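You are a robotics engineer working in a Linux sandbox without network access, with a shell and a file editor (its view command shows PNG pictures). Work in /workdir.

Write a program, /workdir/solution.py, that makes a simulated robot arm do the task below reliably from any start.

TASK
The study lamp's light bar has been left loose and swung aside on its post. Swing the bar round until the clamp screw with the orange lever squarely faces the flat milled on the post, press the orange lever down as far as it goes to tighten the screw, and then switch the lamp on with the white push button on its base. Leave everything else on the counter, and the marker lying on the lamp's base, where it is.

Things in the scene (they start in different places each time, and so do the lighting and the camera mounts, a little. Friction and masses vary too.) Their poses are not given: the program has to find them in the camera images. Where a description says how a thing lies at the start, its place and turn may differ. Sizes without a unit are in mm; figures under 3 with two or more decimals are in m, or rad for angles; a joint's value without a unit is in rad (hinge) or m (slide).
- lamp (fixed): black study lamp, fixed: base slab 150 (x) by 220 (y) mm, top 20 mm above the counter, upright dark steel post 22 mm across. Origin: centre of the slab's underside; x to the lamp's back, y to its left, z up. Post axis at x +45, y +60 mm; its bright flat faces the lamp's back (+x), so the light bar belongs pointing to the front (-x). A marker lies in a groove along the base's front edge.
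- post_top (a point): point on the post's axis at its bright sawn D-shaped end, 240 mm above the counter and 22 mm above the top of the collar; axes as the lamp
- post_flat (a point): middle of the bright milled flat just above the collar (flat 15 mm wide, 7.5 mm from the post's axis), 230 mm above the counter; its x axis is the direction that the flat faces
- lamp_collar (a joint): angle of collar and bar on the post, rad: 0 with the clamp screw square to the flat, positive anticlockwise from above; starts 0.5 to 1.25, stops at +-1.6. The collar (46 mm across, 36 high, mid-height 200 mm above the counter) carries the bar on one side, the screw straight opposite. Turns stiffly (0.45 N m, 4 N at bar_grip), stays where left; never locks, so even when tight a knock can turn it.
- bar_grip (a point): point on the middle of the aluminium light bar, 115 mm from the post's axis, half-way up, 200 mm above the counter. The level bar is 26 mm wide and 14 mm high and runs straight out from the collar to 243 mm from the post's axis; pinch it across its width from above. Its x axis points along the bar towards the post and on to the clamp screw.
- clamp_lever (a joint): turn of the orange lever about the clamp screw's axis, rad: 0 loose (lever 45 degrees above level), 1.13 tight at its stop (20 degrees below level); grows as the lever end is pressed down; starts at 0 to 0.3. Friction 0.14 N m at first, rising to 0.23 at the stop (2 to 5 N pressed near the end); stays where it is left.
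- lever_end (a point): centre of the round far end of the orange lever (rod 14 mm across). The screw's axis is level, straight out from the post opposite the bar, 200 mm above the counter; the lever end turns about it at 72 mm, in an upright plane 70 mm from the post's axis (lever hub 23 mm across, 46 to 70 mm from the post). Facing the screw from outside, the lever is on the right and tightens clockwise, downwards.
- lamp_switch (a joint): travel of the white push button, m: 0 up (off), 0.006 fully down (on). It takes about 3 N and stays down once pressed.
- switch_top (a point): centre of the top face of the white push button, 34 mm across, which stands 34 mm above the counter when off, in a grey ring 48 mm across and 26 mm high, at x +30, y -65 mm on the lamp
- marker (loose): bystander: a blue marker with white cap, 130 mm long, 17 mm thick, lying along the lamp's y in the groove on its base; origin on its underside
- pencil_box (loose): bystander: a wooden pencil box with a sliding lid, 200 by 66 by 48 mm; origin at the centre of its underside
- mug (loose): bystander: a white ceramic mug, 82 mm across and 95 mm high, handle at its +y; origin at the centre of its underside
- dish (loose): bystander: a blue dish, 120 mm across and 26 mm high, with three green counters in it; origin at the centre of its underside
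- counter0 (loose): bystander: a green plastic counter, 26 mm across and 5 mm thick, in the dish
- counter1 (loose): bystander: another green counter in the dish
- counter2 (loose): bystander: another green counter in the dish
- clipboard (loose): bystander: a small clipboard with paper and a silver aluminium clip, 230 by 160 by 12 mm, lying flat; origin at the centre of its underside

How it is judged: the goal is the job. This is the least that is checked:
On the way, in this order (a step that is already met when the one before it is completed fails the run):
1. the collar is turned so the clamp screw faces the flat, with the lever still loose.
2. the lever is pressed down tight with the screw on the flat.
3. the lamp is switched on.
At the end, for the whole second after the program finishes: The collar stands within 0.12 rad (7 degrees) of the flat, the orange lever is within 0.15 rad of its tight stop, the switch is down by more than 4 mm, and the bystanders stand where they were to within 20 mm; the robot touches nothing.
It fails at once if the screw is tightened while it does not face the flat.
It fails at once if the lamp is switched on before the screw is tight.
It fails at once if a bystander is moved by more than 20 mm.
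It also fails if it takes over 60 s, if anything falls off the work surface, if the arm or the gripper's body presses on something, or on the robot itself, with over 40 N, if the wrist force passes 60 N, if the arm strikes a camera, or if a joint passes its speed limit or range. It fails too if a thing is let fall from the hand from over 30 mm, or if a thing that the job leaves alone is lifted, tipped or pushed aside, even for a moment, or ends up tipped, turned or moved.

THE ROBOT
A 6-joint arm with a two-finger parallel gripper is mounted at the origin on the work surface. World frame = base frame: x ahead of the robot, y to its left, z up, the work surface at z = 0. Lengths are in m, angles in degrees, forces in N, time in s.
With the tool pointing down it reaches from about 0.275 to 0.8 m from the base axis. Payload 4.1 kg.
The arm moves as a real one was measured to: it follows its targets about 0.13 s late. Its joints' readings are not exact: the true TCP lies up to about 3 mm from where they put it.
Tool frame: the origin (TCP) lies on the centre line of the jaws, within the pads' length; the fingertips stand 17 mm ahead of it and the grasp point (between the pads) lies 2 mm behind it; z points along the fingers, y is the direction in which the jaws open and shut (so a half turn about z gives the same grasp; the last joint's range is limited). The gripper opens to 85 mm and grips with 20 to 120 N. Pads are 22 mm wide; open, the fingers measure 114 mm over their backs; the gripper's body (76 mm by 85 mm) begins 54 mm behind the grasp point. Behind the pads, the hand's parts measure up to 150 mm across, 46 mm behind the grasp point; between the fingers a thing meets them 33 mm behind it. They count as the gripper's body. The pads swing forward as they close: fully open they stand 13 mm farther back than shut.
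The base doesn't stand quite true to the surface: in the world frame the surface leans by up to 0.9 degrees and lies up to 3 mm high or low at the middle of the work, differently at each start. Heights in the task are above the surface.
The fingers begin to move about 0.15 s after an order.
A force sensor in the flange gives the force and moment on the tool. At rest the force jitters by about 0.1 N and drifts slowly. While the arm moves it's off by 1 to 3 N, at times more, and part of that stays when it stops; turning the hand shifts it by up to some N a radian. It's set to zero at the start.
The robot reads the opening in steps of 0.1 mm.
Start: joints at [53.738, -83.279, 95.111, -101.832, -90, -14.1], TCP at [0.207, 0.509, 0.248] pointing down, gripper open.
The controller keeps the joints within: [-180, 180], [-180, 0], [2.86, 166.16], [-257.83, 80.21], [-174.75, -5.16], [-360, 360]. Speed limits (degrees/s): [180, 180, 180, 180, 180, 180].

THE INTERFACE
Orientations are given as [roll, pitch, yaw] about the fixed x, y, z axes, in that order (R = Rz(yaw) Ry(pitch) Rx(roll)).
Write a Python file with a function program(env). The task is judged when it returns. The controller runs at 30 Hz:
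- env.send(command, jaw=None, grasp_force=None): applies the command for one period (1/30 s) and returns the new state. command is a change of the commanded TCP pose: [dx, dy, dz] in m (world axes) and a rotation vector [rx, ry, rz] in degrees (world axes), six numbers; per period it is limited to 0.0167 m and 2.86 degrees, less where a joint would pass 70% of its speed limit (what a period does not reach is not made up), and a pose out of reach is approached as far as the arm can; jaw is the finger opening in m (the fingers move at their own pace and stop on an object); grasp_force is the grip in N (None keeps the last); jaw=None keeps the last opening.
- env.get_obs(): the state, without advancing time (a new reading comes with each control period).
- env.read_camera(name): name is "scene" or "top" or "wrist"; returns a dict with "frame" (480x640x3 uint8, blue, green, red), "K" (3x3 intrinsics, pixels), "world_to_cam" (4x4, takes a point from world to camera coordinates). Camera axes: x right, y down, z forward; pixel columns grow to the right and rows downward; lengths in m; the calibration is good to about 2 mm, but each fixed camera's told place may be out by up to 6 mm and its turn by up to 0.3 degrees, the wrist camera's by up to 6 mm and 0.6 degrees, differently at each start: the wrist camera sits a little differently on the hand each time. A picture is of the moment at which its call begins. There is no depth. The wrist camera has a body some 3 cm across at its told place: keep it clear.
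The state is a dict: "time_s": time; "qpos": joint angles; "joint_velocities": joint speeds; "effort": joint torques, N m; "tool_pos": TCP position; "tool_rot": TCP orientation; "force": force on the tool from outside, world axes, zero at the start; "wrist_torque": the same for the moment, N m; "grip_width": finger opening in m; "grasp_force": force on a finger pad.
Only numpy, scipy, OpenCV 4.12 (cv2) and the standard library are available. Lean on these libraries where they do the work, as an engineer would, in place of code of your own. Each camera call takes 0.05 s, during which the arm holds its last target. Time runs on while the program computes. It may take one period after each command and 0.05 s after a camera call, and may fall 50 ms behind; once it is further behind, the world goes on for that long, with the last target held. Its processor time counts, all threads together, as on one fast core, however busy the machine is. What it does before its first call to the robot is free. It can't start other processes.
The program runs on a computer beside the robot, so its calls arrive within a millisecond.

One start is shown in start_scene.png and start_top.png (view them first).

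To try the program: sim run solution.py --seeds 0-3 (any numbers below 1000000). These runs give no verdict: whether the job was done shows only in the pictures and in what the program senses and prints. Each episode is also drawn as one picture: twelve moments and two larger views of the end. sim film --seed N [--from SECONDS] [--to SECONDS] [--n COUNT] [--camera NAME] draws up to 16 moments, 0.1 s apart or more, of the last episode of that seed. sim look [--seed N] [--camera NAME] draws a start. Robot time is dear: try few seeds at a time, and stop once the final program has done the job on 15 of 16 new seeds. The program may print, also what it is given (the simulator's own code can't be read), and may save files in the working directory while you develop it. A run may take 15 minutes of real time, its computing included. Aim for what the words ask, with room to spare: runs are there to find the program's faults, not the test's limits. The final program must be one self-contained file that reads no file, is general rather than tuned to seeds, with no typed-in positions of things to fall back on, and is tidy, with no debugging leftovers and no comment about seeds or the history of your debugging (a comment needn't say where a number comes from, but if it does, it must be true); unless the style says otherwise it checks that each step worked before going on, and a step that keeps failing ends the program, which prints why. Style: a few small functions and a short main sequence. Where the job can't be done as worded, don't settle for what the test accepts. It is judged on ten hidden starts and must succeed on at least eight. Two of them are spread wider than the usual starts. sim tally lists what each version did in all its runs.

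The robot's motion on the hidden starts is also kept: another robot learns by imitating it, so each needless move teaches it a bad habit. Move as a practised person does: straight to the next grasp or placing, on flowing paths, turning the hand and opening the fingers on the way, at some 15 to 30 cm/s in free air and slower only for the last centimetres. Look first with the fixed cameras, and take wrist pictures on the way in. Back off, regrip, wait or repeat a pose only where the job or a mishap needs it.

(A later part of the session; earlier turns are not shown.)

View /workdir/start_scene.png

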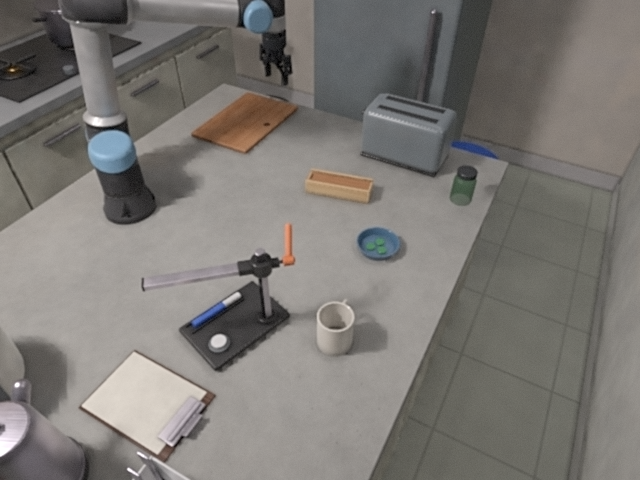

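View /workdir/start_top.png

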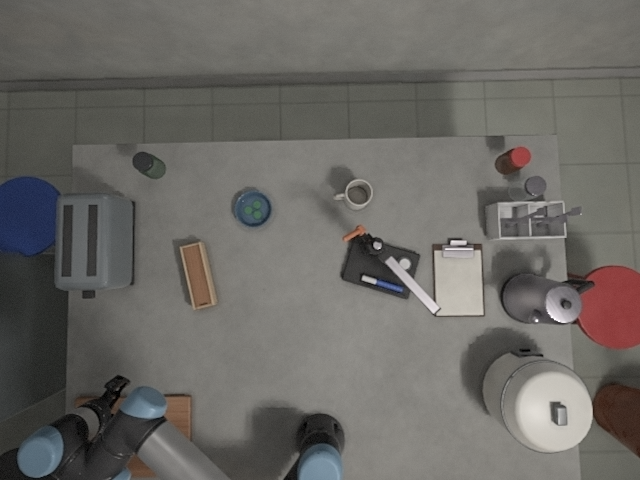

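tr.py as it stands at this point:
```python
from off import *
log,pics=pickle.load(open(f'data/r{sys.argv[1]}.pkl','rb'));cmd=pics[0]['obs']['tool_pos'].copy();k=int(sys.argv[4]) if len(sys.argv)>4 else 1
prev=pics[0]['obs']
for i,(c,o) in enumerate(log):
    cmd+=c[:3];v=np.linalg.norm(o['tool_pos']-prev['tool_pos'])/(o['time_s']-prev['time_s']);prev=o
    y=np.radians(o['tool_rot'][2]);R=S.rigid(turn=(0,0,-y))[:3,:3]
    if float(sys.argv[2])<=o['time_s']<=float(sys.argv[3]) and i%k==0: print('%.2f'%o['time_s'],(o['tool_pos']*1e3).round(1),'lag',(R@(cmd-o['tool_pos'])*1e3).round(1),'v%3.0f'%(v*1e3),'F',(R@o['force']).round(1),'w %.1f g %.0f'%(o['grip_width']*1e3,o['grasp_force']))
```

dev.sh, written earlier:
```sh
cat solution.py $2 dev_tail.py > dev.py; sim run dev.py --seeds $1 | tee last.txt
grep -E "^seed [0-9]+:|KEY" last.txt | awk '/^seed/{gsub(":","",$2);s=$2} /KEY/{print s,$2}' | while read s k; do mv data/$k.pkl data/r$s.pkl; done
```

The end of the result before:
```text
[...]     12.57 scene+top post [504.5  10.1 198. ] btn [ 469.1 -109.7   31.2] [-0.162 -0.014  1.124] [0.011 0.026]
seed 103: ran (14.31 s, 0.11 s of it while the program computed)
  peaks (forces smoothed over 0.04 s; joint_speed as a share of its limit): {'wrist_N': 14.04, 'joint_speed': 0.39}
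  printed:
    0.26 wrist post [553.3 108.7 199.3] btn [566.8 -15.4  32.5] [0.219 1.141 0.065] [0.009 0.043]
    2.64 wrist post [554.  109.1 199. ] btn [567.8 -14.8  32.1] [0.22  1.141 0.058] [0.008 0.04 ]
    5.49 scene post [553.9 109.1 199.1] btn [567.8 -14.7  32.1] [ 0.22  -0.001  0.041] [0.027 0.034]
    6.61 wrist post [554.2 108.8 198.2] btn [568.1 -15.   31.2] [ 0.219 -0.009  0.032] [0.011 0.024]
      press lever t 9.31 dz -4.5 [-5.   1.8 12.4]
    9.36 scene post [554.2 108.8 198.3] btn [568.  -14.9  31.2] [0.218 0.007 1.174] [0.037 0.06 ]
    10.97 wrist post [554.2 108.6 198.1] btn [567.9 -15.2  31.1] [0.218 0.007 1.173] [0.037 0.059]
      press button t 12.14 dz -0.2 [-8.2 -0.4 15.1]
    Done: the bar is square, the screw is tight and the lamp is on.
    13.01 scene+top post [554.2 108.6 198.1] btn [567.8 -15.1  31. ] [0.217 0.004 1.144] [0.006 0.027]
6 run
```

```bash
cd /workdir; sim film --seed 103 --from 7.2 --to 9.3 --n 8 --camera wrist; python3 tr.py 103 7.1 9.6 3; python3 tr.py 10 7.3 9.2 5; cp $(ls -t pics/* | head -1) z.png
```

View /workdir/z.png

```text
picture: /workdir/pics/part_0_103.png
7.14 [609.2 157.6 290.6] lag [  4.3   1.  -10.8] v125 F [-2.1 -1.4  1.3] w 0.0 g 0
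7.24 [612.3 159.1 281.4] lag [ 1.   0.7 -8.4] v 86 F [-2.2 -1.2 -0.1] w 0.0 g 0
7.34 [613.  159.9 274.1] lag [ 0.2  2.  -7.6] v 70 F [-0.7 -2.3 -0.4] w 0.0 g 0
7.44 [612.7 161.9 267.7] lag [ 0.1  4.5 -6.2] v 67 F [-1.3 -1.2  0.3] w 0.0 g 0
7.54 [612.  165.8 262.7] lag [-0.   5.2 -6.2] v 65 F [-2.7 -1.   5. ] w 0.0 g 1
7.64 [611.1 170.2 257.6] lag [-0.   4.8 -6.6] v 68 F [-2.4 -1.5  3.7] w 0.0 g 1
7.74 [610.3 174.2 252.2] lag [ 0.   4.1 -7.1] v 68 F [-3.5 -0.8  3.5] w 0.0 g 1
7.84 [609.6 177.7 246.3] lag [ 0.1  3.4 -7.4] v 68 F [-3.5 -0.7  3.6] w 0.0 g 1
7.94 [609.  180.5 240.1] lag [ 0.1  2.6 -7.7] v 68 F [-3.2 -1.4  3.9] w 0.0 g 1
8.04 [608.6 182.7 233.6] lag [ 0.1  1.8 -7.9] v 68 F [-4.3 -1.3  4.2] w 0.0 g 2
8.14 [608.3 184.3 227. ] lag [ 0.1  1.  -8.1] v 68 F [-4.7 -0.1  3.3] w 0.0 g 2
8.24 [608.2 185.2 220.2] lag [ 0.1  0.1 -8.1] v 67 F [-3.7 -0.9  3.9] w -0.0 g 2
8.34 [608.2 185.3 213.7] lag [ 0.1 -0.5 -5.6] v 62 F [-4.3  0.9  3.7] w -0.0 g 2
8.44 [608.3 185.2 209.6] lag [ 0.  -0.4 -2.4] v 29 F [-3.  0.  4.] w -0.0 g 2
8.54 [608.4 185.  207.8] lag [ 0.  -0.4 -1.6] v 14 F [-3.2  1.1  3.9] w -0.0 g 2
8.64 [608.4 184.9 206.7] lag [ 0.  -0.4 -1.5] v 11 F [-3.4  0.7  2.9] w -0.0 g 2
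8.74 [608.5 184.7 205.6] lag [ 0.  -0.5 -1.4] v 10 F [-3.2  1.2  3.8] w -0.0 g 2
8.84 [608.5 184.6 204.7] lag [ 0.  -0.5 -1.4] v 10 F [-3.   1.8  3.3] w -0.0 g 2
8.94 [608.6 184.4 203.7] lag [ 0.  -0.6 -1.4] v 10 F [-3.2  1.   3.7] w -0.0 g 2
9.04 [608.6 184.2 202.7] lag [ 0.  -0.6 -1.4] v 10 F [-2.4  1.6  4. ] w -0.0 g 2
9.14 [608.7 184.  201.7] lag [ 0.  -0.6 -1.4] v 10 F [-3.3  2.5  3.2] w -0.0 g 2
9.24 [608.8 183.9 201. ] lag [-0.  -0.7 -1.6] v  6 F [-4.2  2.9  8.9] w -0.0 g 5
9.39 [608.9 183.7 201.1] lag [-0.1 -0.5  0.9] v  5 F [-4.2  3.6  6.3] w -0.0 g 4
9.49 [608.8 183.5 202.4] lag [ 0.  -0.6  5.7] v 21 F [-1.6 -0.9 -1.3] w -0.0 g 0
9.59 [608.8 182.9 207.8] lag [ 0.2 -1.2 12.3] v 73 F [-3.2 -1.2 -1.2] w 0.0 g 0
7.45 [683.  -24.4 272.4] lag [ 0.1  3.1 -7.3] v 70 F [0.5 2.6 0. ] w 0.0 g 0
7.62 [684.5 -18.6 263.2] lag [-0.2  5.4 -6.3] v 67 F [-0.1  1.2  4.3] w 0.0 g 1
7.78 [686.  -11.4 254.4] lag [-0.1  4.7 -7. ] v 70 F [0.1 0.6 3.1] w -0.0 g 1
7.95 [687.2  -5.6 244.4] lag [-0.1  3.6 -7.6] v 70 F [-0.6 -2.2  2.5] w -0.0 g 1
8.12 [688.1  -1.5 233.7] lag [-0.2  2.4 -8.1] v 69 F [-0.4 -0.6  2.9] w -0.0 g 1
8.28 [688.5   0.7 222.4] lag [-0.3  0.9 -8.4] v 68 F [ 0.2 -1.4  5. ] w 0.0 g 2
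8.45 [688.4   0.9 211.6] lag [-0.2  0.2 -4.4] v 55 F [ 0.9 -1.3  3.6] w 0.0 g 2
8.62 [688.3   0.7 207.4] lag [-0.2  0.1 -1.8] v 13 F [ 0.7 -1.   6.1] w 0.0 g 2
8.78 [688.3   0.4 205.7] lag [-0.2  0.1 -1.7] v  9 F [ 0.5 -1.2  4.4] w 0.0 g 2
8.95 [688.3   0.1 204.5] lag [-0.3  0.1  0.1] v  4 F [-1.  -1.2 10.9] w 0.0 g 5
9.17 [687.9   0.2 207.2] lag [ 0.1 -0.4  7.9] v 34 F [ 1.   2.  -0.7] w 0.0 g 0
```

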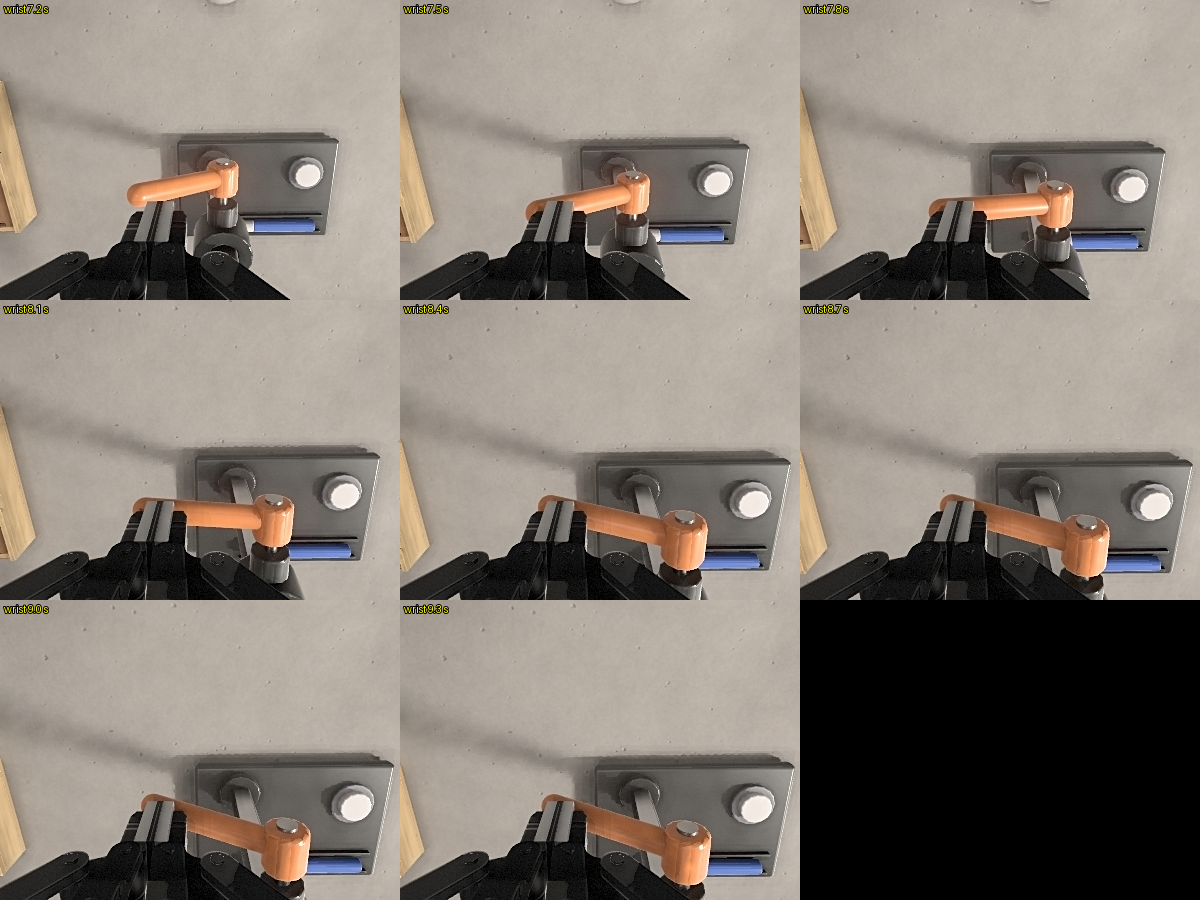

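```bash
cd /workdir; cat > fault.py <<'E'


_seen=set();_run=Hand.run;_pr0=Hand.press
def _r(self,poses,give=0.0):
    if give and 'swing' not in _seen: _seen.add('swing');poses=poses[:int(len(poses)*.7)]
    _run(self,poses,give)
Hand.run=_r
def _pf(self,stroke,name):
    if name=='lever' and name not in _seen:
        _seen.add(name);y=self.pose[3];stroke=stroke+0.028*np.array([np.cos(y),np.sin(y),0,0]);_run(self,pace(np.linspace(self.pose,stroke[0],9),.1))
    _pr0(self,stroke,name)
Hand.press=_pf
E
bash dev.sh 1,4 fault.py | grep -vE "KEY|drawn"; cat solution.py; awk 'length>120' solution.py
```

```text
seed 1: ran (20.57 s, 0.12 s of it while the program computed)
  peaks (forces smoothed over 0.04 s; joint_speed as a share of its limit): {'wrist_N': 16.07, 'joint_speed': 0.37}
  printed:
    0.27 wrist post [577.7 229.1 198.9] btn [626.7 113.3  32.8] [0.522 0.739 0.084] [0.008 0.038]
    2.35 wrist post [580.5 223.9 198.9] btn [629.  107.9  32.7] [0.52  0.74  0.097] [0.007 0.036]
    4.57 scene post [580.4 223.9 198.7] btn [629.1 108.   32.6] [0.521 0.185 0.092] [0.022 0.033]
    swing_bar: the screw is not seen to face the flat
    5.65 top+scene+wrist post [580.7 224.  197.9] btn [629.4 108.   31.9] [0.523 0.208 0.071] [0.007 0.049]
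    5.87 wrist post [580.8 224.  197.6] btn [629.6 108.   31.6] [0.523 0.208 0.071] [0.006 0.048]
    7.72 scene post [580.8 224.1 197.5] btn [629.6 108.   31.5] [ 0.524 -0.026  0.071] [0.022 0.045]
    8.87 wrist post [580.4 223.7 197.7] btn [629.  107.7  31.6] [ 0.524 -0.016  0.094] [0.009 0.038]
      press lever t 12.37 dz -9.9 [-2.6 -0.6  0.3]
    tighten_lever: the lever's stop was not felt
    13.48 top+scene+wrist post [580.3 223.7 197.9] btn [628.8 107.7  31.7] [ 0.524 -0.016  0.057] [0.006 0.106]
    13.70 wrist post [580.2 223.7 198. ] btn [628.6 107.8  31.8] [ 0.524 -0.017  0.083] [0.006 0.067]
      press lever t 15.73 dz -0.6 [-4.5 -3.  12.1]
    15.78 scene post [580.2 223.7 198. ] btn [628.6 107.8  31.8] [ 0.524 -0.007  1.155] [0.026 0.066]
    17.40 wrist post [580.  223.6 198.2] btn [628.1 107.5  32. ] [ 0.523 -0.006  1.155] [0.026 0.066]
      press button t 18.40 dz 1.7 [-10.8  -1.1  17.1]
    Done: the bar is square, the screw is tight and the lamp is on.
    19.27 scene+top post [580.1 223.6 198.2] btn [628.1 107.5  32. ] [ 0.523 -0.007  1.137] [0.005 0.04 ]
seed 4: ran (21.02 s, 0.17 s of it while the program computed)
  peaks (forces smoothed over 0.04 s; joint_speed as a share of its limit): {'wrist_N': 14.73, 'joint_speed': 0.39}
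  printed:
    0.33 wrist post [665.4  79.6 200.5] btn [597.9 -27.7  35.1] [-0.432  0.958  0.051] [0.008 0.051]
    2.71 wrist post [666.1  79.6 201.9] btn [598.8 -27.5  36.3] [-0.428  0.958  0.049] [0.007 0.051]
    5.09 scene post [666.3  79.7 201.8] btn [598.8 -27.5  36.4] [-0.429  0.251  0.068] [0.027 0.039]
    swing_bar: the screw is not seen to face the flat
    6.17 top+scene+wrist post [667.5  78.9 201.3] btn [600.4 -28.3  35.8] [-0.427  0.254  0.089] [0.007 0.039]
    6.39 wrist post [667.7  78.8 201.1] btn [600.6 -28.5  35.6] [-0.426  0.254  0.088] [0.006 0.039]
    8.24 scene post [667.7  78.8 201.1] btn [600.6 -28.5  35.6] [-0.426  0.006  0.095] [0.024 0.03 ]
    9.36 wrist post [668.5  79.  200.8] btn [601.2 -28.5  35.5] [-0.426  0.01   0.097] [0.011 0.027]
      press lever t 12.86 dz -9.9 [1.3 4.6 0.3]
    tighten_lever: the lever's stop was not felt
    13.97 top+scene+wrist post [668.5  79.1 200.9] btn [601.2 -28.3  35.6] [-0.426  0.014  0.105] [0.006 0.033]
    14.19 wrist post [668.5  79.2 201. ] btn [601.2 -28.2  35.6] [-0.426  0.014  0.11 ] [0.006 0.027]
      press lever t 16.19 dz -0.4 [-1.9  2.2 12. ]
    16.24 scene post [668.5  79.2 201. ] btn [601.2 -28.2  35.6] [-0.426  0.016  1.161] [0.028 0.039]
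    17.86 wrist post [668.6  79.3 201. ] btn [601.2 -28.   35.6] [-0.426  0.017  1.161] [0.028 0.039]
      press button t 18.86 dz 1.6 [-6.8  5.8 16.3]
    Done: the bar is square, the screw is tight and the lamp is on.
    19.73 scene+top post [668.6  79.2 201.1] btn [601.3 -28.   35.6] [-0.426  0.011  1.122] [0.007 0.023]
2 run
"""Swing the study lamp's bar to the front, tighten its clamp lever and switch it on.

The lamp is located by fitting the outlines of a simple model to the camera pictures.
Lengths are in m and angles in rad. A hand pose is [x, y, z, yaw], fingers pointing down.
"""
from collections import namedtuple
from itertools import product

import cv2
import numpy as np
from scipy.interpolate import BSpline, interp1d
from scipy.ndimage import maximum_filter1d
from scipy.optimize import approx_fprime

PERIOD, LAG_PERIODS = 1 / 30, 4
TRAVEL_SPEED, SWING_SPEED, PRESS_SPEED, CREEP_SPEED = 0.28, 0.12, 0.07, 0.01
ARRIVAL_SPEED = 0.15                   # slow enough to keep the blur of wrist pictures small
TURN_SPEED, ACCELERATION = 1.1, 0.6
GRIP_FORCE, STOP_FORCE, BUMP_FORCE = 20, 8.5, 30
OPEN_JAW, FINGER_THICKNESS = 0.055, 0.007
CLEAR_HEIGHT = 0.315                   # TCP height that clears the raised lever
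HOVER = np.array([0, 0, 0.012, 0])     # gap from which a press begins
OVERTRAVEL = 0.011                     # how far past its expected stop a press may go
PRESS_RADIUS = 0.064                   # from the screw's axis to the fingertips on the lever
GIVE = 8e-6                            # m per N and period by which the hand yields while swinging
TIP = np.array([0, 0, 0.017])          # from the shut fingertips to the TCP

COLLAR_CENTRE = np.array([0.045, 0.060, 0.200])
BUTTON_TOP = np.array([0.030, -0.065, 0.034])
BUTTON_TRAVEL = 0.006
BAR_GRIP, BAR_WIDTH = np.array([-0.115, 0, 0]), 0.026
LEVER_RISE, LEVER_STOP, LEVER_RADIUS = np.pi / 4, 1.13, 0.007
LEVER_ROOT, LEVER_END = np.array([0.058, 0, 0]), np.array([0.070, 0.072, 0])

# The estimate: lamp position, tilt and yaw, its two joints, then each camera's mounting error.
ANGLES = YAW, COLLAR, LEVER = [5, 6, 7]
MOUNT = {"top": slice(8, 14), "scene": slice(14, 20), "wrist": slice(20, 26)}
SPREAD = np.array([0.05, 0.05, 0.002, 0.007, 0.007, 0.3, 0.3, 0.3] + ([0.003] * 3 + [0.0035] * 3) * 3)
EDGE_NOISE = {"top": 1.75, "scene": 1.75, "wrist": 5}      # pixels
FINGER_ROW = 310                       # below this row the fingers can hide the lamp from the wrist camera


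class StepFailed(Exception):
    """A step's check found that it has not worked."""


# ---------------------------------------------------------------- model

def box(x, y, z, bevel=0.0):
    corners = np.array(list(product(x, y, z)))
    inward = np.sign(corners.mean(axis=0) - corners)
    return np.vstack([corners + bevel * inward * (1 - axis) for axis in np.eye(3)])


def cylinder(start, end, radius):
    across = np.linalg.svd([np.subtract(end, start)])[2][1:]
    turn = np.linspace(0, 2 * np.pi, 20, endpoint=False)
    ring = radius * np.c_[np.cos(turn), np.sin(turn)] @ across
    return np.vstack([ring + start, ring + end])


# Convex parts; seen from above, later ones hide earlier ones. One without a shade only hides.
Part = namedtuple("Part", "frame shade corners")
SLAB = Part("base", "dark", box((-0.0745, 0.0745), (-0.1095, 0.1095), (0, 0.02), bevel=0.004))
BUTTON = Part("base", "bright", cylinder(BUTTON_TOP - (0, 0, 0.006), BUTTON_TOP, 0.016))
POST = Part("collar", None, cylinder((0, 0, -0.18), (0, 0, 0), 0.014))
RING = Part("collar", None, cylinder((0, 0, -0.018), (0, 0, 0.018), 0.024))
BAR = Part("collar", "bright", box((-0.24, -0.04), (-0.013, 0.013), (-0.005, 0.007), bevel=0.002))
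CLAMP = Part("collar", None, box((-0.057, 0.044), (-0.015, 0.015), (-0.01, 0.01)))
POST_END = Part("base", "bright",
                COLLAR_CENTRE + np.minimum(cylinder((0, 0, 0.0395), (0, 0, 0.04), 0.0107), (0.0075, 1, 1)))
ROD = Part("lever", "orange", np.vstack([cylinder(LEVER_ROOT, LEVER_END + (0, 0.002, 0), LEVER_RADIUS),
                                         cylinder(LEVER_END, LEVER_END + (0.001, 0.0066, 0), 0.003)]))
HUB = Part("lever", "orange", cylinder((0.047, 0, 0), (0.069, 0, 0), 0.011))
LAMP = [SLAB, BUTTON, POST, RING, BAR, CLAMP, POST_END, ROD, HUB]
OPEN_FINGER = [Part("hand", "grey", box((-0.01, 0.01), (0.0427, 0.049), (-0.03, 0.0035), bevel=0.0005)),  # pad
               Part("hand", None, box((-0.013, 0.013), (0.047, 0.07), (-0.04, -0.002))),                  # its back
               Part("hand", None, box((-0.016, 0.016), (0.038, 0.07), (-0.04, -0.026)))]                  # knuckle
OPEN_FINGERS = OPEN_FINGER + [part._replace(corners=part.corners * (1, -1, 1)) for part in OPEN_FINGER]


def rigid(shift=(0, 0, 0), turn=(0, 0, 0)):
    matrix = np.eye(4)
    matrix[:3, :3] = cv2.Rodrigues(np.array(turn, float))[0]
    matrix[:3, 3] = shift
    return matrix


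def apply(matrix, points):
    return points @ matrix[:3, :3].T + matrix[:3, 3]


def lamp_frames(state, collar=None, lever=None):
    """World poses of the lamp's links; a joint that is not given stands as estimated."""
    collar = state[COLLAR] if collar is None else collar
    lever = state[LEVER] if lever is None else lever
    base = rigid(state[:3], (*state[3:5], 0)) @ rigid(turn=(0, 0, state[YAW]))
    ring = base @ rigid(COLLAR_CENTRE, (0, 0, collar))
    return {"base": base, "collar": ring, "lever": ring @ rigid(turn=(LEVER_RISE - lever, 0, 0))}


# ---------------------------------------------------------------- seeing

class View:
    """One camera picture, as images of brightness, of brightness without glints, and of orangeness."""

    def __init__(self, env, name):
        obs, shot = env.get_obs(), env.read_camera(name)
        self.name, self.K, self.told = name, np.array(shot["K"]), np.array(shot["world_to_cam"])
        self.hand = rigid(obs["tool_pos"], (0, 0, np.radians(obs["tool_rot"][2]))) @ rigid(turn=(np.pi, 0, 0))
        _, green, red = cv2.split(cv2.GaussianBlur(shot["frame"].astype(np.float32), (7, 7), 0.3 + EDGE_NOISE[name] / 4))
        self.light, self.orange = green / np.median(green[::8, ::8]), (red - green) / 60
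        self.matt = np.minimum(cv2.morphologyEx(self.light, cv2.MORPH_OPEN, np.ones((9, 9))), 1.2)

    def project(self, state, points):
        """Pixels of world points."""
        mount = state[MOUNT[self.name]]
        rays = apply(rigid(mount[:3], mount[3:]) @ self.told, points) @ self.K.T
        return rays[..., :2] / np.maximum(rays[..., 2:], 0.02)


def sample(image, pixels):
    return cv2.remap(image, pixels.astype(np.float32), None, cv2.INTER_LINEAR, borderMode=cv2.BORDER_REPLICATE)


def outline(view, state, parts):
    """Visible outline points: a function from a state to their pixels, their outward normals, their shades."""
    def pixels_of(state, pieces):
        frames = dict(lamp_frames(state), hand=view.hand)
        return view.project(state, np.vstack([apply(frames[frame], points) for frame, points in pieces]))

    hidden = np.ones(view.light.shape, np.uint8)
    last_row = FINGER_ROW if view.name == "wrist" and parts is not OPEN_FINGERS else -8
    hidden[8:last_row, 8:-8] = 0
    pieces, normals, shades = [], [], []
    for part in reversed(parts):
        pixels = pixels_of(state, [(part.frame, part.corners)])
        hull = cv2.convexHull(pixels.astype(np.float32), returnPoints=False).ravel()
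        loop = np.r_[hull, hull[0]]
        sides = np.diff(pixels[loop], axis=0)
        along = np.r_[0, np.cumsum(np.linalg.norm(np.diff(part.corners[loop], axis=0), axis=1))]
        stations = np.arange(0.001, along[-1], 0.0015 if part.frame == "hand" else 0.005)
        points = interp1d(along, part.corners[loop], axis=0)(stations)
        outward = sides[np.searchsorted(along, stations) - 1][:, ::-1] * (1, -1)
        if part.shade and not (part is BAR and view.name == "scene"):    # the bar's side blends with the counter
            seen = sample(hidden, pixels_of(state, [(part.frame, points)])[None])[0] == 0
            pieces.append((part.frame, points[seen]))
            normals.append(outward[seen] / np.linalg.norm(outward[seen], axis=1, keepdims=True))
            shades += [part.shade] * seen.sum()
        cv2.fillConvexPoly(hidden, np.int32(pixels[hull].round()), 1)
    return lambda state: pixels_of(state, pieces), np.vstack(normals), np.array(shades)


def find_edges(view, pixels, normals, shades, reach):
    """Offset along each normal to the best edge that suits the shade, and whether there is one."""
    offsets = np.arange(-reach - 1, reach + 1.1, 0.25)
    lines = pixels[:, None] + offsets[:, None] * normals[:, None]
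    dark, bright, orange = (shades[:, None] == shade for shade in ("dark", "bright", "orange"))
    profile = np.select([bright, orange], [-sample(view.light, lines), -sample(view.orange, lines)],
                        sample(view.matt, lines))
    inside, offsets = profile[:, :-8], offsets[4:-4]
    contrast = profile[:, 8:] - inside
    is_edge = (contrast == maximum_filter1d(contrast, 5)) & (contrast > 0.07) & (abs(offsets) < reach)
    # Near edges are preferred; a dark part's own edge is darker inside than the edge of its shadow.
    score = is_edge * contrast / np.where(dark, (inside + 0.15) ** 3, 1) / (2 + (offsets / reach) ** 2)
    return offsets[score.argmax(axis=1)], is_edge.any(axis=1)


def edge_equations(view, state, parts, reach):
    """How the outline moves with the state, and how far it is from the picture's edges, in units of the noise."""
    noise = EDGE_NOISE[view.name]
    pixels_of, normals, shades = outline(view, state, parts)
    if not len(shades):
        return np.zeros((0, len(state))), np.zeros(0)
    misses, found = find_edges(view, pixels_of(state), normals, shades, reach * noise)
    slope = approx_fprime(state, lambda state: (pixels_of(state) * normals).sum(axis=1), 1e-6)
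    return np.atleast_2d(slope)[found] / noise, misses[found] / noise


def fit(views, parts, state, prior, prior_cov):
    """Robust iterated Kalman update from a first guess; returns the new state and covariance."""
    prior_info = np.linalg.inv(prior_cov)
    for reach in (5, 2.5, 2):
        slope, misses = map(np.concatenate, zip(*(edge_equations(view, state, parts, reach) for view in views)))
        step = np.zeros(len(state))
        for softness in reach * np.array([1, 0.5, 0.3, 0.2, 0.2]):
            weight = 1 / (1 + ((misses - slope @ step) / softness) ** 2)
            cov = np.linalg.inv(prior_info + slope.T * weight @ slope)
            step = cov @ (slope.T @ (weight * misses) + prior_info @ (prior - state))
        state = state + step
    return state, cov


class Lamp:
    """The estimate of the lamp: found with the fixed cameras, then refined picture by picture."""

    def __init__(self, env):
        self.env = env
        views = [View(env, "top"), View(env, "scene")]
        prior, cov = np.zeros(len(SPREAD)), np.diag(SPREAD ** 2)
        prior[[0, 1, YAW]] = search_slab(views, prior)
        state, _ = fit(views, [SLAB], prior, prior, cov)
        state[ANGLES] = prior[ANGLES] = search_angles(views, state, (0, np.pi), (0, 0.2, 0.4))
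        self.state, self.cov = fit(views, LAMP, state, prior, cov)
        self.look("wrist", parts=OPEN_FINGERS)

    def look(self, *cameras, parts=LAMP):
        views = [View(self.env, name) for name in cameras]
        self.state, self.cov = fit(views, parts, self.state, self.state, self.cov)

    def assume(self, joint, angle):
        """Take a joint to be near this angle, and forget what was measured of it before."""
        self.state[joint] = angle
        self.cov[joint, :] = self.cov[:, joint] = 0
        self.cov[joint, joint] = SPREAD[joint] ** 2

    def find_joints_again(self):
        views = [View(self.env, "top"), View(self.env, "scene")]
        _, collar, lever = search_angles(views, self.state, (0,), np.linspace(0, LEVER_STOP, 7))
        self.assume(COLLAR, collar)
        self.assume(LEVER, lever)
        self.look("top", "scene", "wrist")

    def is_square(self):
        """Whether the screw is seen to face the flat, allowing for how well it was seen."""
        doubt = np.sqrt(self.cov[COLLAR, COLLAR])
        return doubt < 0.07 and abs(self.state[COLLAR]) < min(0.04 + 2 * doubt, 0.1)

    def hand_pose(self, frame, point, collar=None):
        """Pose with the TCP at a point of a link and the jaws opening along the link's y."""
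        link = lamp_frames(self.state, collar)[frame]
        return np.r_[apply(link, np.array(point)), np.arctan2(link[1, 0], link[0, 0])]


def search_slab(views, state):
    """Rough x, y and yaw (up to a half turn) of the dark slab, on a map drawn at its mid-height."""
    cell, half = 0.005, 32
    grid = np.moveaxis(np.mgrid[0.05:1:cell, -0.65:0.65:cell, 0.01:0.02], 0, -1)[:, :, 0]
    plan = sum(sample(view.matt, view.project(state, grid)) for view in views)
    plan = np.minimum(plan, np.median(plan))
    matches = []
    for yaw in np.radians(np.arange(-90, 90, 5)):
        template = np.zeros((2 * half + 1, 2 * half + 1), np.float32)
        corners = apply(rigid(turn=(0, 0, yaw)), SLAB.corners)[:, 1::-1] / cell + half
        cv2.fillConvexPoly(template, cv2.convexHull(np.int32(corners.round())), -1)
        _, score, _, (column, row) = cv2.minMaxLoc(cv2.matchTemplate(plan, template, cv2.TM_CCOEFF_NORMED))
        matches.append((score, *grid[row + half, column + half, :2], yaw))
    if max(matches)[0] < 0.5:
        raise StepFailed("the lamp's base is not in sight")
    return max(matches)[1:]


def search_angles(views, state, yaw_changes, levers):
    """Rough yaw, collar and lever angles: those that put the lever on orange and the bar on a bright stripe."""
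    def along(image, link, line):
        points = np.array([apply(pose[link], line) for pose in poses])
        return np.hstack([sample(getattr(view, image), view.project(state, points)) for view in views])

    choices = list(product(state[YAW] + yaw_changes, np.arange(-1.6, 1.61, 0.04), levers))
    poses = [lamp_frames(np.r_[state[:YAW], choice]) for choice in choices]
    orange = along("orange", "lever", np.linspace(LEVER_ROOT, LEVER_END, 8)).mean(axis=1)
    left, middle, right = (along("light", "collar", np.linspace((-0.055, y, 0.005), (-0.235, y, 0.005), 20))
                           for y in (-0.018, 0, 0.018))
    past_end = along("orange", "lever", LEVER_END[None] + (0, 0.025, 0)).mean(axis=1)
    best = np.argmax(orange - past_end / 3 + 2 * (middle - np.maximum(left, right)).mean(axis=1))
    if orange[best] < 0.4:
        raise StepFailed("the orange lever is not in sight")
    return choices[best]


# ---------------------------------------------------------------- moving

def curve(*poses):
    """Smooth path from the first pose to the last that rounds off the corners between."""
    knots = np.r_[0, 0, np.linspace(0, 1, len(poses) - 1), 1, 1]
    return BSpline(knots, np.array(poses), 2)(np.linspace(0, 1, 200))


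def pace(path, speed, start_speed=0.0, end_speed=0.0):
    """One pose per control period along a path, speeding up and slowing down gently."""
    gaps = np.linalg.norm(np.diff(path, axis=0) * (1, 1, 1, 0), axis=1)
    gaps = np.maximum(gaps, abs(np.diff(path[:, 3])) * speed / TURN_SPEED) + 1e-9
    done = np.cumsum(gaps) - gaps / 2
    speeds = np.sqrt(np.minimum(start_speed ** 2 + 2 * ACCELERATION * done,
                                end_speed ** 2 + 2 * ACCELERATION * (gaps.sum() - done)))
    times = np.r_[0, np.cumsum(gaps / np.minimum(speeds, speed))]
    return interp1d(times, path, axis=0)(np.linspace(0, times[-1], int(times[-1] / PERIOD) + 2)[1:])


def at_height(pose, z):
    return np.array([*pose[:2], z, pose[3]])


class Hand:
    """Keeps the commanded pose, the latest reading and a running mean of the vertical force."""

    def __init__(self, env):
        self.env, self.obs, self.jaw = env, env.get_obs(), None
        self.pose, self.mean_force_z = self.actual(), 0.0

    def actual(self):
        return np.r_[self.obs["tool_pos"], np.radians(self.obs["tool_rot"][2])]

    def step(self, pose):
        *shift, turn = pose - self.pose
        self.obs = self.env.send([*shift, 0, 0, np.degrees(turn)], jaw=self.jaw, grasp_force=GRIP_FORCE)
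        self.pose = pose
        self.mean_force_z += 0.15 * (self.obs["force"][2] - self.mean_force_z)

    def run(self, poses, give=0.0):
        """Follow poses; with some give, yield to forces that are not in the jaws' direction."""
        limit, offset = np.linalg.norm(self.obs["force"]) + BUMP_FORCE, np.zeros(4)
        for pose in poses:
            heading = rigid(turn=(0, 0, pose[3]))
            offset += give * (self.obs["force"] @ heading[:3]) * (1, 0, 1, 0)
            self.step(pose + heading @ offset)
            if np.linalg.norm(self.obs["force"]) > limit:
                raise StepFailed("the hand met unexpected resistance")

    def hold_until(self, condition, failure):
        for _ in range(45):
            if condition():
                return
            self.step(self.pose)
        raise StepFailed(failure)

    def lift(self, z):
        self.run(pace(np.linspace(self.pose, at_height(self.pose, z), 50), TRAVEL_SPEED))

    def pinch_bar(self):
        self.jaw = 0.0
        self.hold_until(lambda: self.obs["grasp_force"] > GRIP_FORCE / 2
                        and abs(self.obs["grip_width"] - BAR_WIDTH) < 0.003, "the bar is not between the fingers")

    def let_go(self):
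        self.jaw = OPEN_JAW
        self.hold_until(lambda: self.obs["grip_width"] > BAR_WIDTH + 0.002, "the fingers do not open")

    def press(self, stroke, name):
        """Follow a stroke, whose last part is past the expected stop, until the stop is felt."""
        stop_height, free_force = stroke[-1, 2] + OVERTRAVEL, self.mean_force_z
        near = np.argmax(stroke[:, 2] < stop_height + 0.003)
        for pose in np.vstack([pace(stroke[:near + 1], PRESS_SPEED, PRESS_SPEED, CREEP_SPEED),
                               pace(stroke[near:], CREEP_SPEED, CREEP_SPEED, CREEP_SPEED)]):
            self.step(pose)
            if self.obs["force"][2] - free_force > STOP_FORCE:
                break
        else:
            raise StepFailed(f"the {name}'s stop was not felt")
        self.step(at_height(self.pose, self.actual()[2]))      # the arm lags: keep it from pushing on
        if self.actual()[2] > stop_height + 0.005:
            raise StepFailed(f"the {name} was blocked above its stop")


def approach(hand, lamp, vias, goal, jaw, look_range, end_speed=0.0):
    """Travel to goal(), setting the jaws on the way and correcting the aim from one wrist picture."""
    path = curve(hand.pose, *vias, goal())
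    near = max(1, np.argmax(np.linalg.norm((path - path[-1])[:, :3], axis=1) < look_range))
    leaving, crossing = np.array_split(pace(path[:near + 1], TRAVEL_SPEED, end_speed=ARRIVAL_SPEED), 2)
    slowing, arriving = np.split(pace(path[near:], ARRIVAL_SPEED, ARRIVAL_SPEED, end_speed), [LAG_PERIODS])
    hand.run(leaving)
    hand.jaw = jaw
    hand.run([*crossing, *slowing])
    lamp.look("wrist")
    blend = np.minimum(np.linspace(0, 1.5, len(arriving) + 1)[1:], 1)
    hand.run(arriving + np.outer(blend, goal() - path[-1]))


# ---------------------------------------------------------------- the job

def require_square(lamp):
    if not lamp.is_square():
        raise StepFailed("the screw is not seen to face the flat")


def swing_bar(hand, lamp):
    def grip():
        return lamp.hand_pose("collar", BAR_GRIP)

    vias = [at_height(pose, CLEAR_HEIGHT) for pose in ((hand.pose + grip()) / 2, grip())]
    approach(hand, lamp, vias, grip, OPEN_JAW, look_range=0.125)
    hand.pinch_bar()
    arc = [lamp.hand_pose("collar", BAR_GRIP, angle) for angle in np.linspace(lamp.state[COLLAR], 0, 60)]
    hand.run(pace(np.array(arc), SWING_SPEED), give=GIVE)
    hand.hold_until(lambda: np.linalg.norm((hand.actual() - hand.pose)[:2]) < 0.003, "the bar is stuck")
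    hand.let_go()
    lamp.assume(COLLAR, 0)
    lamp.look("scene")
    require_square(lamp)


def tighten_lever(hand, lamp):
    def touch(lever):
        """Pose in which the shut fingertips rest near the end of the lever at this angle."""
        slope = LEVER_RISE - lever
        angle = slope + np.arcsin((LEVER_RADIUS + FINGER_THICKNESS * abs(np.sin(slope))) / PRESS_RADIUS)
        return lamp.hand_pose("collar", TIP + (0.069, PRESS_RADIUS * np.cos(angle), PRESS_RADIUS * np.sin(angle)))

    def above():
        return touch(lamp.state[LEVER]) + HOVER

    if not lamp.is_square():
        swing_bar(hand, lamp)
    vias = [at_height(pose, CLEAR_HEIGHT) for pose in (hand.pose, above())]
    approach(hand, lamp, vias, above, 0.0, look_range=0.085, end_speed=PRESS_SPEED)
    require_square(lamp)
    arc = [touch(lever) for lever in np.linspace(lamp.state[LEVER], LEVER_STOP + OVERTRAVEL / PRESS_RADIUS, 8)]
    hand.press(curve(hand.pose, *arc), "lever")
    lamp.assume(COLLAR, 0)
    lamp.assume(LEVER, LEVER_STOP)
    lamp.look("scene")
    require_square(lamp)


def switch_on(hand, lamp):
    def above():
        return lamp.hand_pose("base", BUTTON_TOP + TIP) + HOVER

    behind_post = lamp.hand_pose("collar", (0.075, -0.06, 0.07))
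    vias = [at_height(hand.pose, behind_post[2]), behind_post, at_height(above(), COLLAR_CENTRE[2])]
    approach(hand, lamp, vias, above, 0.0, look_range=0.085, end_speed=PRESS_SPEED)
    bottom = above() - HOVER - (0, 0, BUTTON_TRAVEL + OVERTRAVEL, 0)
    hand.press(np.linspace(hand.pose, bottom, 50), "button")
    hand.lift(hand.pose[2] + 0.05)


def attempt(step, hand, lamp):
    """Do a step; after a mishap let go, rise clear, look again and retry, twice at most."""
    for retries_left in (2, 1, 0):
        try:
            return step(hand, lamp)
        except StepFailed as failure:
            print(f"{step.__name__}: {failure}")
            if hand.obs["grip_width"] > BAR_WIDTH / 2:
                hand.let_go()
            hand.lift(CLEAR_HEIGHT)
            if not retries_left:
                raise
            lamp.find_joints_again()


def program(env):
    try:
        lamp, hand = Lamp(env), Hand(env)
        for step in (swing_bar, tighten_lever, switch_on):
            attempt(step, hand, lamp)
        print("Done: the bar is square, the screw is tight and the lamp is on.")
    except StepFailed as failure:
        print(f"Stopped: {failure}.")
        _, green, red = cv2.split(cv2.GaussianBlur(shot["frame"].astype(np.float32), (7, 7), 0.3 + EDGE_NOISE[name] / 4))
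```

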